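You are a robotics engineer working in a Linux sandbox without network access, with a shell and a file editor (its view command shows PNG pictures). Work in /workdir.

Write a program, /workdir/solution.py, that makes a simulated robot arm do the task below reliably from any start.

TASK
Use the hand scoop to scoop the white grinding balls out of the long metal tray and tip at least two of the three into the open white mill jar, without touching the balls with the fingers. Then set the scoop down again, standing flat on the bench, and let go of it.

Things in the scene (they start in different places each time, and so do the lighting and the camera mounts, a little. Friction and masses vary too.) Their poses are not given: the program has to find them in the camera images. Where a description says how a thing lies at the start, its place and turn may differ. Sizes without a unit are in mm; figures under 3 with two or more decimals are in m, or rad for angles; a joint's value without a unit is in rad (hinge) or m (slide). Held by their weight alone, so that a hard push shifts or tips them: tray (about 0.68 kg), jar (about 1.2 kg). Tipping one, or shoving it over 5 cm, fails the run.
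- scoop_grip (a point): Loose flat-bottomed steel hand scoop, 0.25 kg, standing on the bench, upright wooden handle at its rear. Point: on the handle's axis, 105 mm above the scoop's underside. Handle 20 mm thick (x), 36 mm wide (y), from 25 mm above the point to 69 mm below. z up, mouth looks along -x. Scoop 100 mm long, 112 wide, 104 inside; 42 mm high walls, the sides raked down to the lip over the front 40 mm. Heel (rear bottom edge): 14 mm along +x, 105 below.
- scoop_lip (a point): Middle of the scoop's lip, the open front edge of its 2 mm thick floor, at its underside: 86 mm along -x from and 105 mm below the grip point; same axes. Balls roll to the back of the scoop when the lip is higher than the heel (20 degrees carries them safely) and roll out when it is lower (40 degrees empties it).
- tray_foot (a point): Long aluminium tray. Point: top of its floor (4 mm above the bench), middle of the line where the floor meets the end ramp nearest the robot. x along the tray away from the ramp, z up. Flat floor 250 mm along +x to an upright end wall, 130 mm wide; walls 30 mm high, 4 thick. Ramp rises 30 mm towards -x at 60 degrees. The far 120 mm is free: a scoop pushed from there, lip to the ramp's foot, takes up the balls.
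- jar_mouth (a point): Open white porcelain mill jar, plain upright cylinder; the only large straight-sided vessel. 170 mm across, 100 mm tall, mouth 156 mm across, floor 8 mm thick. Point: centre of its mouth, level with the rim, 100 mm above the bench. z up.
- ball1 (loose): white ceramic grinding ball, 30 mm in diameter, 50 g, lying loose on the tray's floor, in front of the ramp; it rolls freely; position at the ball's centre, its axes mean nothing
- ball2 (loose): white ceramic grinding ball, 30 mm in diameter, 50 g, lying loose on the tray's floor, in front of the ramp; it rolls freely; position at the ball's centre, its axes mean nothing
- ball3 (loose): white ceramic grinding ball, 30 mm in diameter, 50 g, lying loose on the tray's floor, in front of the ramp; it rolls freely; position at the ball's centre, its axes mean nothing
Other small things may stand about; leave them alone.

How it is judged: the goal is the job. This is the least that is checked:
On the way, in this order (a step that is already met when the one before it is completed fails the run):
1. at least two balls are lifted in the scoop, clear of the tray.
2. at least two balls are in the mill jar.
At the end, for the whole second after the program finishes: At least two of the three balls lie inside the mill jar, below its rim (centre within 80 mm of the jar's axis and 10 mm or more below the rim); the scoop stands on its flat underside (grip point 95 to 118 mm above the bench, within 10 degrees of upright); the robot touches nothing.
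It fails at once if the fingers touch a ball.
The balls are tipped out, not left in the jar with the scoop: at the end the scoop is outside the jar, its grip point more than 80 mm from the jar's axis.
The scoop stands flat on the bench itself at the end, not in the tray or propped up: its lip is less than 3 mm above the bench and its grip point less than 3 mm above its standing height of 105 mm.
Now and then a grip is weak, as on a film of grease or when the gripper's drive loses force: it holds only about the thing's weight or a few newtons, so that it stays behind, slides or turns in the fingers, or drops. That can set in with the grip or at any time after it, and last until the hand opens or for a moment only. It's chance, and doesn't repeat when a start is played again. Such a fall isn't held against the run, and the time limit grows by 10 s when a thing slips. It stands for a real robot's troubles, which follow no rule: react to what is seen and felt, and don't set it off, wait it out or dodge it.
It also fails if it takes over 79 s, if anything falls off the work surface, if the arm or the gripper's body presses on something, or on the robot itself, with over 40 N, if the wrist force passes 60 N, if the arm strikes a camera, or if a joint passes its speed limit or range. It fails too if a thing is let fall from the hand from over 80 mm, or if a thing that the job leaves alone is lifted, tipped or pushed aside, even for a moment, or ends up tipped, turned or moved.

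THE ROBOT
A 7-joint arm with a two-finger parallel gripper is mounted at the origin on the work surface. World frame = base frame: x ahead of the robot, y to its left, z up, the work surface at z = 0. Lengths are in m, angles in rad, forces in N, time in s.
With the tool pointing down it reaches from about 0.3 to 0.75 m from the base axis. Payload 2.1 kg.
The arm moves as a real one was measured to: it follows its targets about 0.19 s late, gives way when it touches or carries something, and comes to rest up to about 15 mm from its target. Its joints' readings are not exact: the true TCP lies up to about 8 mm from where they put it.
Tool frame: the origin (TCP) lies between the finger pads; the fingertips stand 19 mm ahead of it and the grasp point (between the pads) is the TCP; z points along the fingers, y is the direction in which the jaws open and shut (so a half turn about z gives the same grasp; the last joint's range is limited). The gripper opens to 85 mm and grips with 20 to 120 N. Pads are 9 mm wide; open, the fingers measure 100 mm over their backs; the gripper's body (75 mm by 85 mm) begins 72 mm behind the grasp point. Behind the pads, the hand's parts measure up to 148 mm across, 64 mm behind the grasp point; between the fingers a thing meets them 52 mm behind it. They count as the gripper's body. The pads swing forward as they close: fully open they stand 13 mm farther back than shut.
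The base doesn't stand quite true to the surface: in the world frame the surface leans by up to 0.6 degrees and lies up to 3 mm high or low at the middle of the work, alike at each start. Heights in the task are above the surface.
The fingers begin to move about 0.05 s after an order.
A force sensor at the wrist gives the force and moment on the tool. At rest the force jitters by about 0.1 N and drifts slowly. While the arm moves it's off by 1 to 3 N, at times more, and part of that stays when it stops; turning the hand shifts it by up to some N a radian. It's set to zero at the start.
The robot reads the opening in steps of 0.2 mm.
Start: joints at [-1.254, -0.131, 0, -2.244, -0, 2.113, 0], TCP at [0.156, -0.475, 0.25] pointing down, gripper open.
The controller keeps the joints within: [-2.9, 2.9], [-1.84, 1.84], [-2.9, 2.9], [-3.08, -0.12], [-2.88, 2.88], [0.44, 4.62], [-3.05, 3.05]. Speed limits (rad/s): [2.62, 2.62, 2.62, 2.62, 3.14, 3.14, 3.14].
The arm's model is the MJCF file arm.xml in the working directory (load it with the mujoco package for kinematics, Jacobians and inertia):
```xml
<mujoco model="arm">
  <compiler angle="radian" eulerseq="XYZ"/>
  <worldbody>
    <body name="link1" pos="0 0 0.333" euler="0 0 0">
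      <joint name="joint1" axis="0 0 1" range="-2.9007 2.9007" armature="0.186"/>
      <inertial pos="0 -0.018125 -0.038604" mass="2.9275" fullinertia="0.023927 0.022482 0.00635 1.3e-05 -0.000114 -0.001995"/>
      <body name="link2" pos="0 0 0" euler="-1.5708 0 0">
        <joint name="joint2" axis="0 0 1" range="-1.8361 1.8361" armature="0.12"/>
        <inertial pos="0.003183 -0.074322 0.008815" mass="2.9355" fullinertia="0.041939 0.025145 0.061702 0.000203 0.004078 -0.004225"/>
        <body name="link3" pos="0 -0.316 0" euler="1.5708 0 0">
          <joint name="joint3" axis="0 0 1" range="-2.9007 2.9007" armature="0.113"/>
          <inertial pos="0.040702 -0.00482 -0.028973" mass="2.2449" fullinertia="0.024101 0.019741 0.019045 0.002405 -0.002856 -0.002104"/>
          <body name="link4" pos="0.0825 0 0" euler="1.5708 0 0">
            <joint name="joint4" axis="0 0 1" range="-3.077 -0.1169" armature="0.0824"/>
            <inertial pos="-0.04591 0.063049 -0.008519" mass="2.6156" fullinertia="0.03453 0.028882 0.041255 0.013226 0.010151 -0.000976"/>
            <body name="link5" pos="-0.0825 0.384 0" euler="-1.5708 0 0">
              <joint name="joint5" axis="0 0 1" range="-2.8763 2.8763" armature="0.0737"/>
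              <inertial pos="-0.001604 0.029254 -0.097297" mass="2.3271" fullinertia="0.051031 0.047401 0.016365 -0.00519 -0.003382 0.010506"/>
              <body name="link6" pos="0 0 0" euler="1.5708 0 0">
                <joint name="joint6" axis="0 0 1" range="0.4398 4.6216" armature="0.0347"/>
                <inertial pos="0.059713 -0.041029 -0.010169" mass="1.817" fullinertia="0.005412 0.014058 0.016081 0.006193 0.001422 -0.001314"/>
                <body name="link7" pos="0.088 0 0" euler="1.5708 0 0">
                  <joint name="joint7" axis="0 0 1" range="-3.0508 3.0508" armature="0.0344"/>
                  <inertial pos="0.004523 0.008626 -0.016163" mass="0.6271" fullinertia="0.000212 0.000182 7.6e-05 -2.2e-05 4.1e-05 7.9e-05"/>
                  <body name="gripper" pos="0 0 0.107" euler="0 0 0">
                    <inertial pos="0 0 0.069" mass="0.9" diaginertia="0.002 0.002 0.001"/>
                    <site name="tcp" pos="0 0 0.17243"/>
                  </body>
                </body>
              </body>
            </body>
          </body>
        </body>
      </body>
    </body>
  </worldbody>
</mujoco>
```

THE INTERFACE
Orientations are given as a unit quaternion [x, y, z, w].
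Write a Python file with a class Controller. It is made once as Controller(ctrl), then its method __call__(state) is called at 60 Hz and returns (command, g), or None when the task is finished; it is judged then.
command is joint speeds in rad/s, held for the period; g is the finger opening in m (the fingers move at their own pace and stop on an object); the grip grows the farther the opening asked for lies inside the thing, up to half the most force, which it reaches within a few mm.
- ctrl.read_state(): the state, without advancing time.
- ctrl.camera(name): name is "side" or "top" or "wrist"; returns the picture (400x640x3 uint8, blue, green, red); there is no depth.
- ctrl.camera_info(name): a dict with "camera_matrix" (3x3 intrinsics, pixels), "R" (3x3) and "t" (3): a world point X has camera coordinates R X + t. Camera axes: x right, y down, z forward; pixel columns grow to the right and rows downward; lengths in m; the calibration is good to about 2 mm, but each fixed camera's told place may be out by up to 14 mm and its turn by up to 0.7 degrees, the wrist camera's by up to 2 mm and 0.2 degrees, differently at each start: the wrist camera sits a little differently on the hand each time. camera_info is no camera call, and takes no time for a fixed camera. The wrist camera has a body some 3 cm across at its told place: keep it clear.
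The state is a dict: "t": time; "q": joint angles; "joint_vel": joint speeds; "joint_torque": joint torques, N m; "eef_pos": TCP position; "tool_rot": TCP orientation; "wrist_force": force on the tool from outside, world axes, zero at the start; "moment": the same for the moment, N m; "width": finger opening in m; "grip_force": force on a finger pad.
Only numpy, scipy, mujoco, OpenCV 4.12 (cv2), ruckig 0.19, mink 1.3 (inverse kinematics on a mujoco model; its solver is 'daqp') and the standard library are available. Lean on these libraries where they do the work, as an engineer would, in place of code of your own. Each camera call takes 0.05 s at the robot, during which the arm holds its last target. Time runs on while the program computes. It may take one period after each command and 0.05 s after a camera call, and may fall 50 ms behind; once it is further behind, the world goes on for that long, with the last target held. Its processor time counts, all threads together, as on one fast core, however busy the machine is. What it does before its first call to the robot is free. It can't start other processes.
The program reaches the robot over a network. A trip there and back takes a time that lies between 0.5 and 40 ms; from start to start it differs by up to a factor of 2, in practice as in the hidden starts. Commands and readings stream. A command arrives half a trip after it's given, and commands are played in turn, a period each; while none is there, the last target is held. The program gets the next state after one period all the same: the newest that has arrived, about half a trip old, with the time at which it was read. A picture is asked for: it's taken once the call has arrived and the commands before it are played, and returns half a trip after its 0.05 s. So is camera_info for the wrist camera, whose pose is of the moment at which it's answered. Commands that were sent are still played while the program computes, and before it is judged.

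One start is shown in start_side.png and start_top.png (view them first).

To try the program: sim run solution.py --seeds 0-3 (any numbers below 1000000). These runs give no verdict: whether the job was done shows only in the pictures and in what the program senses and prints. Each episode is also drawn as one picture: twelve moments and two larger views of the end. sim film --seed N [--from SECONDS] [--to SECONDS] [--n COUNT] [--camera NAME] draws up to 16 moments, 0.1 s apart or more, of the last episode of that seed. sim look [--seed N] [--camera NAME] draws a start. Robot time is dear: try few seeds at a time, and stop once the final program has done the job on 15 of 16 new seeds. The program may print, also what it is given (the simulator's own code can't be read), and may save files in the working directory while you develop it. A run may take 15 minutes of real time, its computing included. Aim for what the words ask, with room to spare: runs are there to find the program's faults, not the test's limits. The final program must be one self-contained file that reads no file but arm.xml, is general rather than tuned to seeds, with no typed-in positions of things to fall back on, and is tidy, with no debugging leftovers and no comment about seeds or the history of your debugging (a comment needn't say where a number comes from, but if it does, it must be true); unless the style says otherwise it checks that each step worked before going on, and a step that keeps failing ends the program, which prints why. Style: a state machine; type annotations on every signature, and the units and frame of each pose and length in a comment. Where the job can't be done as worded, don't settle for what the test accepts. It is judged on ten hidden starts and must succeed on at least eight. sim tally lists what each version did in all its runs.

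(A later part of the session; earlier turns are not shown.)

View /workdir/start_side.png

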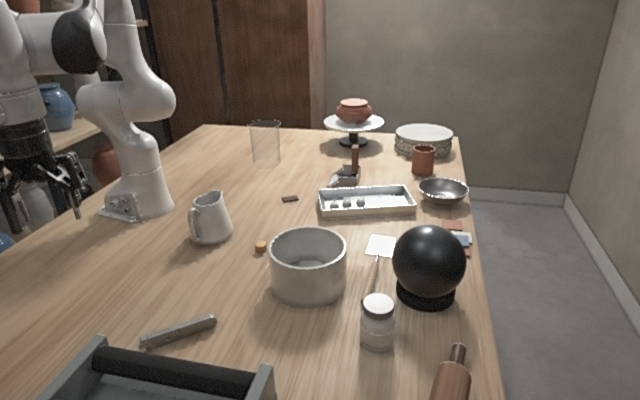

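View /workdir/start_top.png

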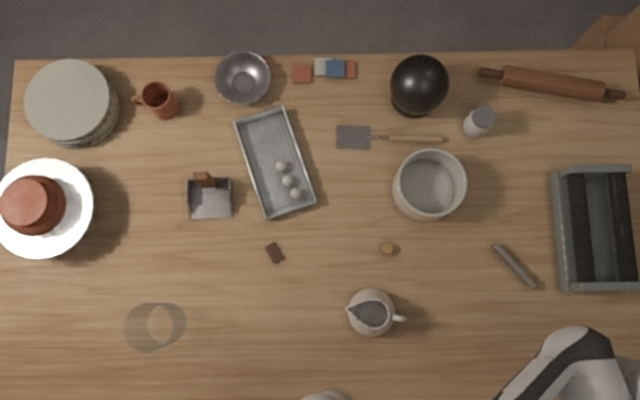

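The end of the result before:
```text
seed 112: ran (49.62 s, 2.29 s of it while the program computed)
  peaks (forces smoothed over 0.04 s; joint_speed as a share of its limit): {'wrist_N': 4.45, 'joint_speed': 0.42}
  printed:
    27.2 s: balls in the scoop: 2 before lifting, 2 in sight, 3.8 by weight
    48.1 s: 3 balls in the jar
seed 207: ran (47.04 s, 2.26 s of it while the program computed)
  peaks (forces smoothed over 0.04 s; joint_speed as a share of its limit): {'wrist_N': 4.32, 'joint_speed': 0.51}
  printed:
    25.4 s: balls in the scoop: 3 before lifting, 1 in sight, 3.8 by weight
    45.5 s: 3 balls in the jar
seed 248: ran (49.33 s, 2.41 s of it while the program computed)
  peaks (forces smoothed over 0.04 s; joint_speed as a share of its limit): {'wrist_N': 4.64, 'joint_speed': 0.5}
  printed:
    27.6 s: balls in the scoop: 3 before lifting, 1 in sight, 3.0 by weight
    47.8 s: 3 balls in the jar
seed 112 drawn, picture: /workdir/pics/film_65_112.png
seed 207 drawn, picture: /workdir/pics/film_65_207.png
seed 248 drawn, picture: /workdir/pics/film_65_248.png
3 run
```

```bash
cd /workdir; md5sum solution.py; sim run solution.py --seeds 300-307 2>&1 | tail -70
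```

```text
3b37228e4e30eae1ed91efa64407cb32  solution.py
seed 300: ran (47.78 s, 2.42 s of it while the program computed)
  peaks (forces smoothed over 0.04 s; joint_speed as a share of its limit): {'wrist_N': 4.85, 'joint_speed': 0.39}
  printed:
    26.3 s: balls in the scoop: 3 before lifting, 1 in sight, 3.7 by weight
    46.2 s: 3 balls in the jar
seed 301: ran (48.9 s, 2.45 s of it while the program computed)
  peaks (forces smoothed over 0.04 s; joint_speed as a share of its limit): {'wrist_N': 4.35, 'joint_speed': 0.39}
  printed:
    27.3 s: balls in the scoop: 3 before lifting, 1 in sight, 3.2 by weight
    47.4 s: 3 balls in the jar
seed 302: ran (49.48 s, 2.38 s of it while the program computed)
  peaks (forces smoothed over 0.04 s; joint_speed as a share of its limit): {'wrist_N': 5.06, 'joint_speed': 0.39}
  printed:
    27.3 s: balls in the scoop: 3 before lifting, 1 in sight, 2.2 by weight
    47.9 s: 3 balls in the jar
seed 303: ran (46.04 s, 2.39 s of it while the program computed)
  peaks (forces smoothed over 0.04 s; joint_speed as a share of its limit): {'wrist_N': 4.86, 'joint_speed': 0.43}
  printed:
    25.3 s: balls in the scoop: 2 before lifting, 2 in sight, 4.5 by weight
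    44.5 s: 3 balls in the jar
seed 304: ran (49.94 s, 2.46 s of it while the program computed)
  peaks (forces smoothed over 0.04 s; joint_speed as a share of its limit): {'wrist_N': 4.64, 'joint_speed': 0.36}
  printed:
    27.2 s: balls in the scoop: 3 before lifting, 1 in sight, 3.8 by weight
    48.4 s: 3 balls in the jar
seed 305: ran (48.85 s, 2.33 s of it while the program computed)
  peaks (forces smoothed over 0.04 s; joint_speed as a share of its limit): {'wrist_N': 5.09, 'joint_speed': 0.38}
  printed:
    27.7 s: balls in the scoop: 3 before lifting, 1 in sight, 3.5 by weight
    47.3 s: 3 balls in the jar
seed 306: ran (46.49 s, 2.33 s of it while the program computed)
  peaks (forces smoothed over 0.04 s; joint_speed as a share of its limit): {'wrist_N': 4.35, 'joint_speed': 0.42}
  printed:
    25.6 s: balls in the scoop: 3 before lifting, 2 in sight, 3.0 by weight
    45.0 s: 3 balls in the jar
seed 307: ran (48.89 s, 2.25 s of it while the program computed)
  peaks (forces smoothed over 0.04 s; joint_speed as a share of its limit): {'wrist_N': 4.32, 'joint_speed': 0.46}
  printed:
    25.7 s: balls in the scoop: 3 before lifting, 2 in sight, 3.4 by weight
    47.4 s: 3 balls in the jar
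seed 300 drawn, picture: /workdir/pics/film_73_300.png
seed 301 drawn, picture: /workdir/pics/film_73_301.png
seed 302 drawn, picture: /workdir/pics/film_73_302.png
seed 303 drawn, picture: /workdir/pics/film_73_303.png
seed 304 drawn, picture: /workdir/pics/film_73_304.png
seed 305 drawn, picture: /workdir/pics/film_73_305.png
seed 306 drawn, picture: /workdir/pics/film_73_306.png
seed 307 drawn, picture: /workdir/pics/film_73_307.png
8 run
```

```bash
cd /workdir; sim run solution.py --seeds 308-315 2>&1 | tail -80
```

```text
seed 308: ran (54.3 s, 3.2 s of it while the program computed)
  peaks (forces smoothed over 0.04 s; joint_speed as a share of its limit): {'wrist_N': 4.45, 'joint_speed': 0.5}
  printed:
    9.9 s: no firm grip on the handle in GRASP
    32.7 s: balls in the scoop: 3 before lifting, 2 in sight, 1.6 by weight
    52.8 s: 3 balls in the jar
seed 309: ran (49.13 s, 2.35 s of it while the program computed)
  peaks (forces smoothed over 0.04 s; joint_speed as a share of its limit): {'wrist_N': 4.55, 'joint_speed': 0.42}
  printed:
    26.6 s: balls in the scoop: 3 before lifting, 2 in sight, 1.6 by weight
    47.6 s: 3 balls in the jar
seed 310: ran (47.33 s, 2.42 s of it while the program computed)
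  peaks (forces smoothed over 0.04 s; joint_speed as a share of its limit): {'wrist_N': 5.02, 'joint_speed': 0.49}
  printed:
    25.4 s: balls in the scoop: 1 before lifting, 2 in sight, 2.9 by weight
    45.8 s: 3 balls in the jar
seed 311: ran (49.43 s, 2.46 s of it while the program computed)
  peaks (forces smoothed over 0.04 s; joint_speed as a share of its limit): {'wrist_N': 4.34, 'joint_speed': 0.46}
  printed:
    26.4 s: balls in the scoop: 3 before lifting, 2 in sight, 2.9 by weight
    47.9 s: 3 balls in the jar
seed 312: ran (48.78 s, 2.44 s of it while the program computed)
  peaks (forces smoothed over 0.04 s; joint_speed as a share of its limit): {'wrist_N': 5.12, 'joint_speed': 0.38}
  printed:
    26.9 s: balls in the scoop: 2 before lifting, 1 in sight, 2.7 by weight
    47.2 s: 2 balls in the jar
seed 313: ran (48.52 s, 2.32 s of it while the program computed)
  peaks (forces smoothed over 0.04 s; joint_speed as a share of its limit): {'wrist_N': 5.19, 'joint_speed': 0.4}
  printed:
    25.4 s: balls in the scoop: 0 before lifting, 2 in sight, 1.6 by weight
    47.0 s: 3 balls in the jar
seed 314: ran (48.25 s, 2.38 s of it while the program computed)
  peaks (forces smoothed over 0.04 s; joint_speed as a share of its limit): {'wrist_N': 4.76, 'joint_speed': 0.46}
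  printed:
    26.8 s: balls in the scoop: 3 before lifting, 2 in sight, 2.1 by weight
    46.7 s: 3 balls in the jar
seed 315: ran (46.66 s, 2.27 s of it while the program computed)
  peaks (forces smoothed over 0.04 s; joint_speed as a share of its limit): {'wrist_N': 5.25, 'joint_speed': 0.49}
  printed:
    25.3 s: balls in the scoop: 3 before lifting, 2 in sight, 2.7 by weight
    45.1 s: 3 balls in the jar
seed 308 drawn, picture: /workdir/pics/film_81_308.png
seed 309 drawn, picture: /workdir/pics/film_81_309.png
seed 310 drawn, picture: /workdir/pics/film_81_310.png
seed 311 drawn, picture: /workdir/pics/film_81_311.png
seed 312 drawn, picture: /workdir/pics/film_81_312.png
seed 313 drawn, picture: /workdir/pics/film_81_313.png
seed 314 drawn, picture: /workdir/pics/film_81_314.png
seed 315 drawn, picture: /workdir/pics/film_81_315.png
8 run
```

```bash
cd /workdir; python - <<'E'
import cv2,numpy as np,glob
for n,r in(('m1',range(300,308)),('m2',range(308,316))):
    ims=[cv2.resize(cv2.imread(glob.glob(f'pics/film_*_{s}.png')[0])[675:],(1000,375),interpolation=cv2.INTER_AREA) for s in r]
    for im,s in zip(ims,r): cv2.putText(im,str(s),(10,360),0,1,(0,255,255),2)
    cv2.imwrite(n+'.png',np.vstack([np.hstack(ims[i:i+2]) for i in range(0,8,2)]))
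E
sim tally | tail -40; md5sum solution.py; grep -nE "seed|debug|TODO|open\(" solution.py; wc -l solution.py
```

View /workdir/m1.png

View /workdir/m2.png

```text
versions 1-3: 5 runs
version 4, dev/logged.py: 2 runs, on seeds 0-1; peak wrist force 5 N, highest fall 55 mm, largest shift of a thing to be left alone 0 mm
version 5, dev/logged.py: 8 runs, on seeds 2-9; peak wrist force 8 N, highest fall 58 mm, largest shift of a thing to be left alone 3 mm
version 6, dev/logged.py: 6 runs, on seeds 3-4,7,10-11,41; peak wrist force 5 N, highest fall 51 mm, largest shift of a thing to be left alone 0 mm
version 7, dev/logged.py: 6 runs, on seeds 7,11-14,41; peak wrist force 5 N, highest fall 60 mm, largest shift of a thing to be left alone 1 mm
version 8, dev/faulty.py: 5 runs, on seeds 0-3,5; peak wrist force 10 N, highest fall 57 mm, largest shift of a thing to be left alone 6 mm
version 9, dev/faulty.py: 6 runs, on seeds 2-3,6,8-10; peak wrist force 8 N, highest fall 56 mm, largest shift of a thing to be left alone 6 mm
version 10, dev/faulty.py: 3 runs, on seeds 2,6,12; peak wrist force 17 N, highest fall 67 mm, largest shift of a thing to be left alone 4 mm
version 11, solution.py: 8 runs, on seeds 100-107; peak wrist force 5 N, highest fall 61 mm, largest shift of a thing to be left alone 0 mm
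version 12, dev/logged.py: 3 runs, on seeds 7,11,107; peak wrist force 5 N, highest fall 66 mm, largest shift of a thing to be left alone 0 mm
version 13, solution.py: 8 runs, on seeds 108-115; peak wrist force 5 N, highest fall 68 mm, largest shift of a thing to be left alone 0 mm
version 14, dev/logged.py: 2 runs, on seeds 112-113; peak wrist force 1 N, highest fall 0 mm, largest shift of a thing to be left alone 0 mm
version 15, solution.py as it stands: 19 runs, on seeds 112,207,248,300-315; peak wrist force 5 N, highest fall 61 mm, largest shift of a thing to be left alone 0 mm
3b37228e4e30eae1ed91efa64407cb32  solution.py
1206 solution.py
```

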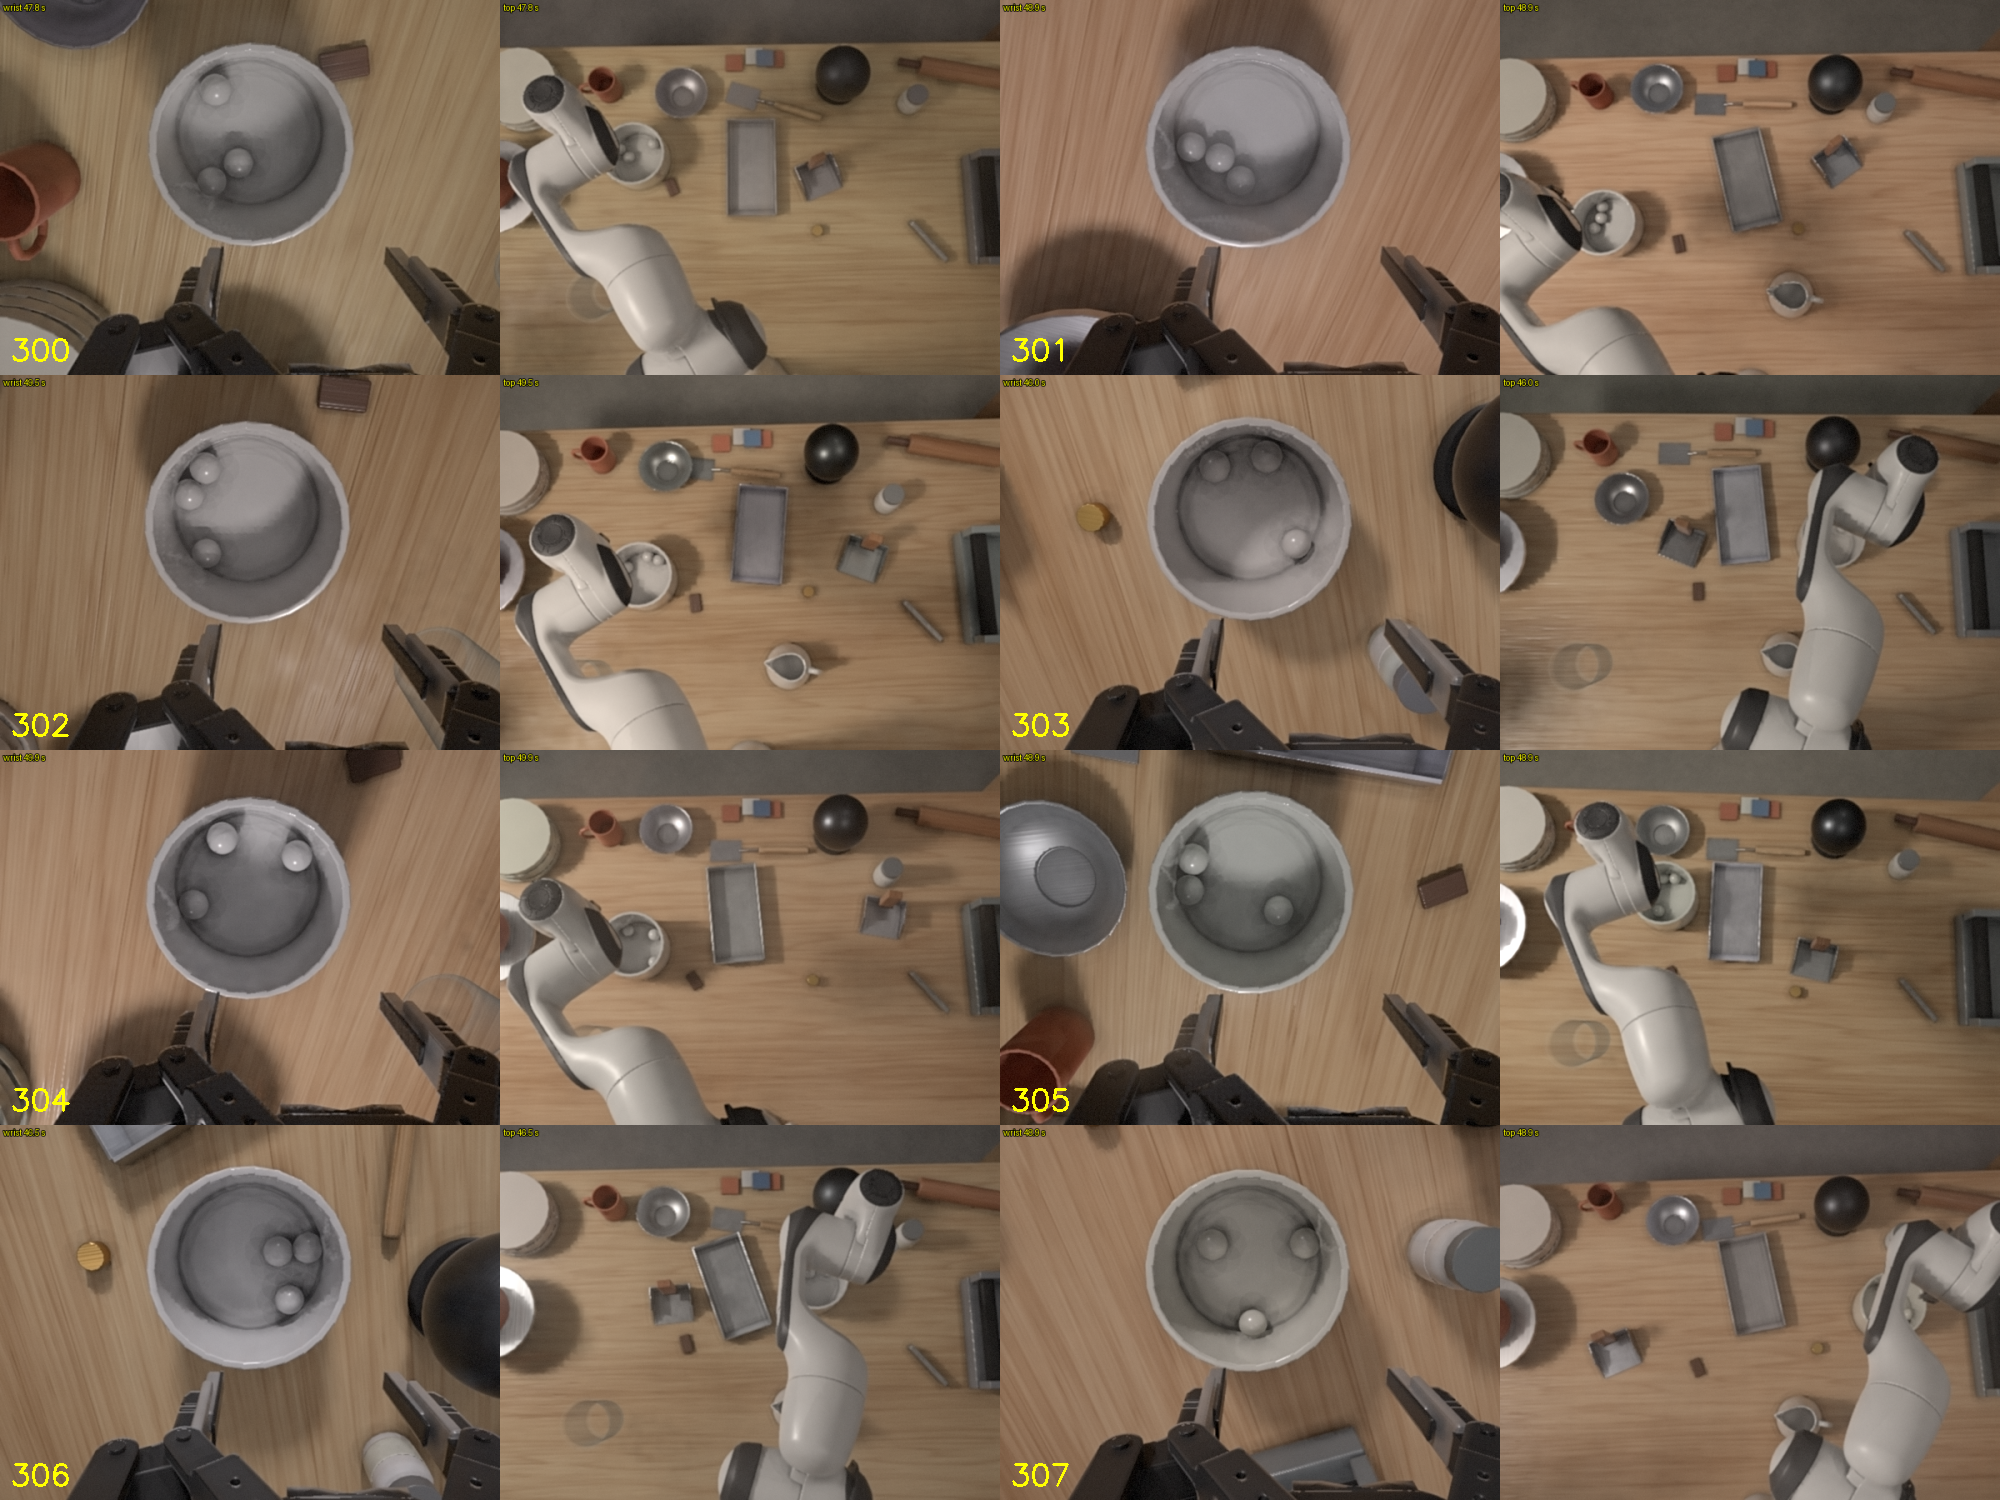

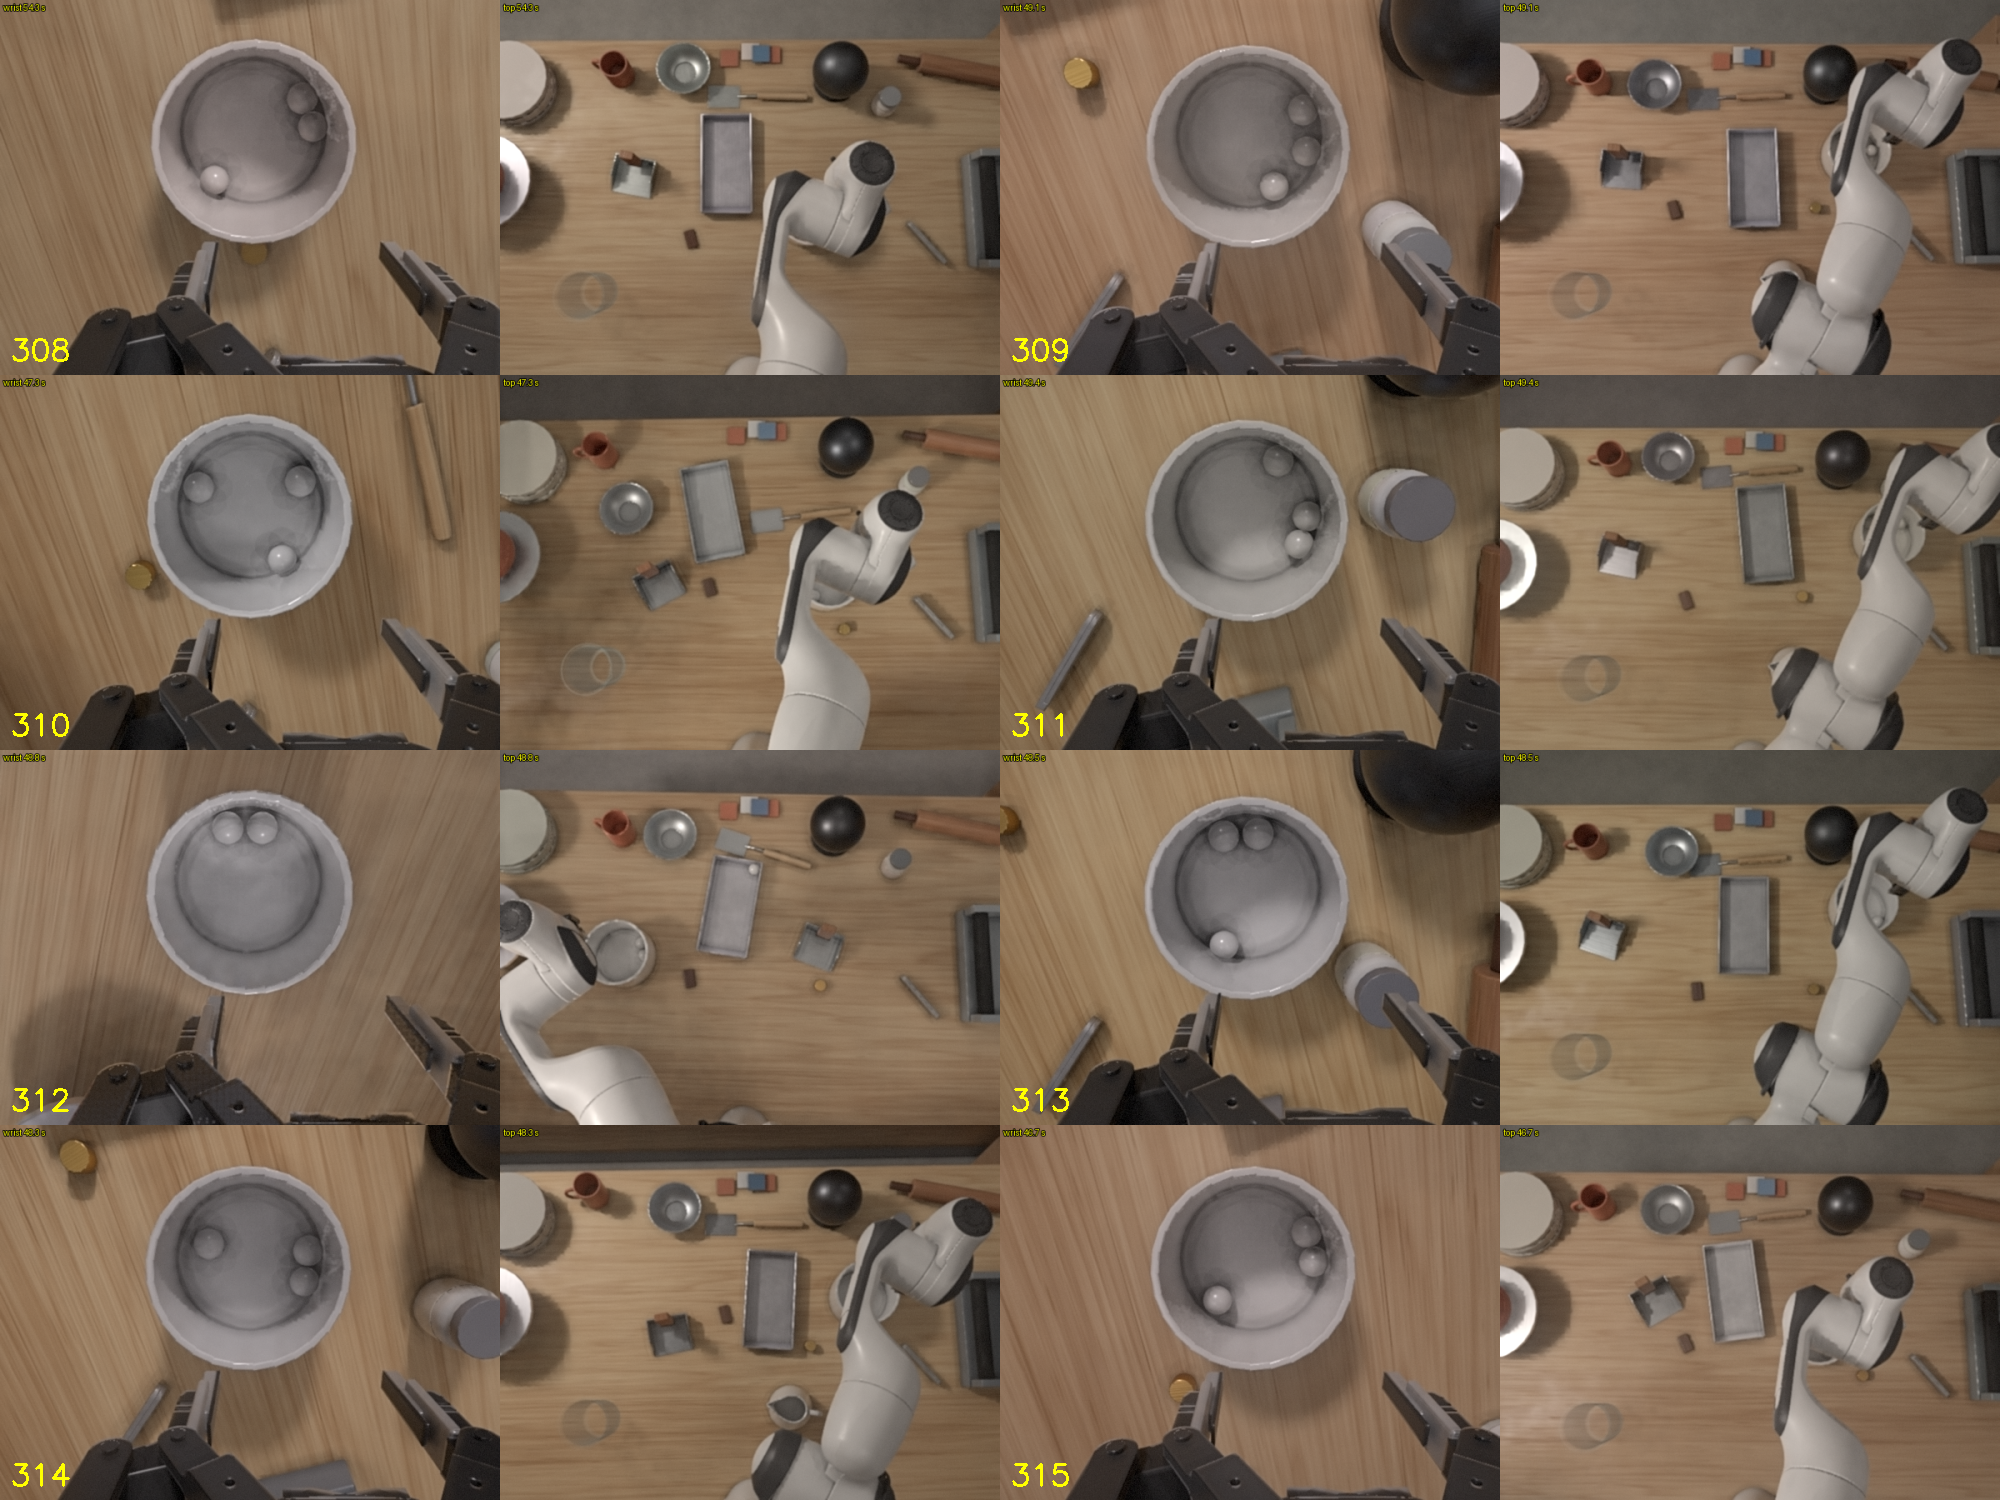

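```bash
cd /workdir; a=$(sim film --seed 312 --from 15 --to 28 --n 16 --camera wrist | grep -o '/workdir[^ ]*png'); b=$(sim film --seed 308 --from 8 --to 16 --n 8 --camera wrist | grep -o '/workdir[^ ]*png'); python -c "
import cv2,numpy as np
a,b=cv2.imread('$a'),cv2.imread('$b'); b=cv2.resize(b,(a.shape[1],b.shape[0]*a.shape[1]//b.shape[1])); cv2.imwrite('m.png',np.vstack([a,b]))"
```

View /workdir/m.png

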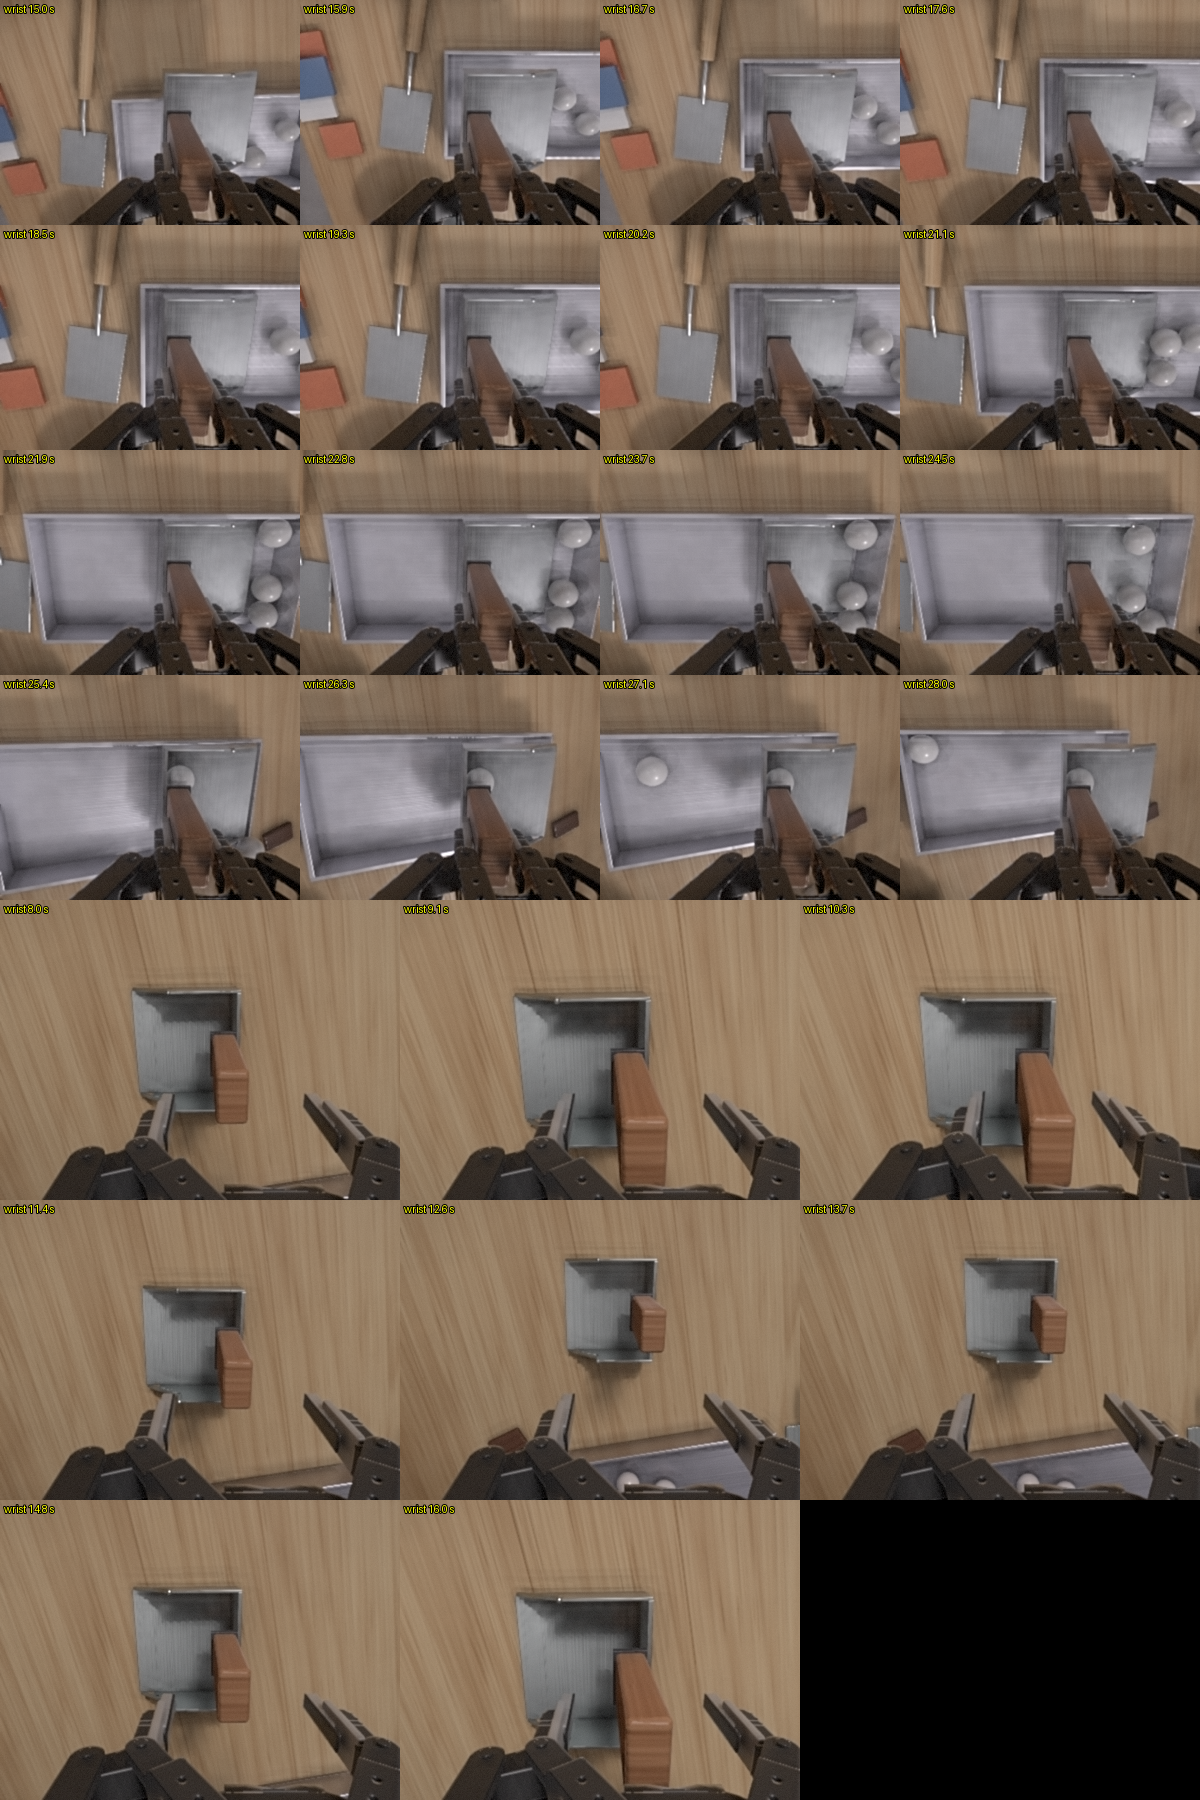

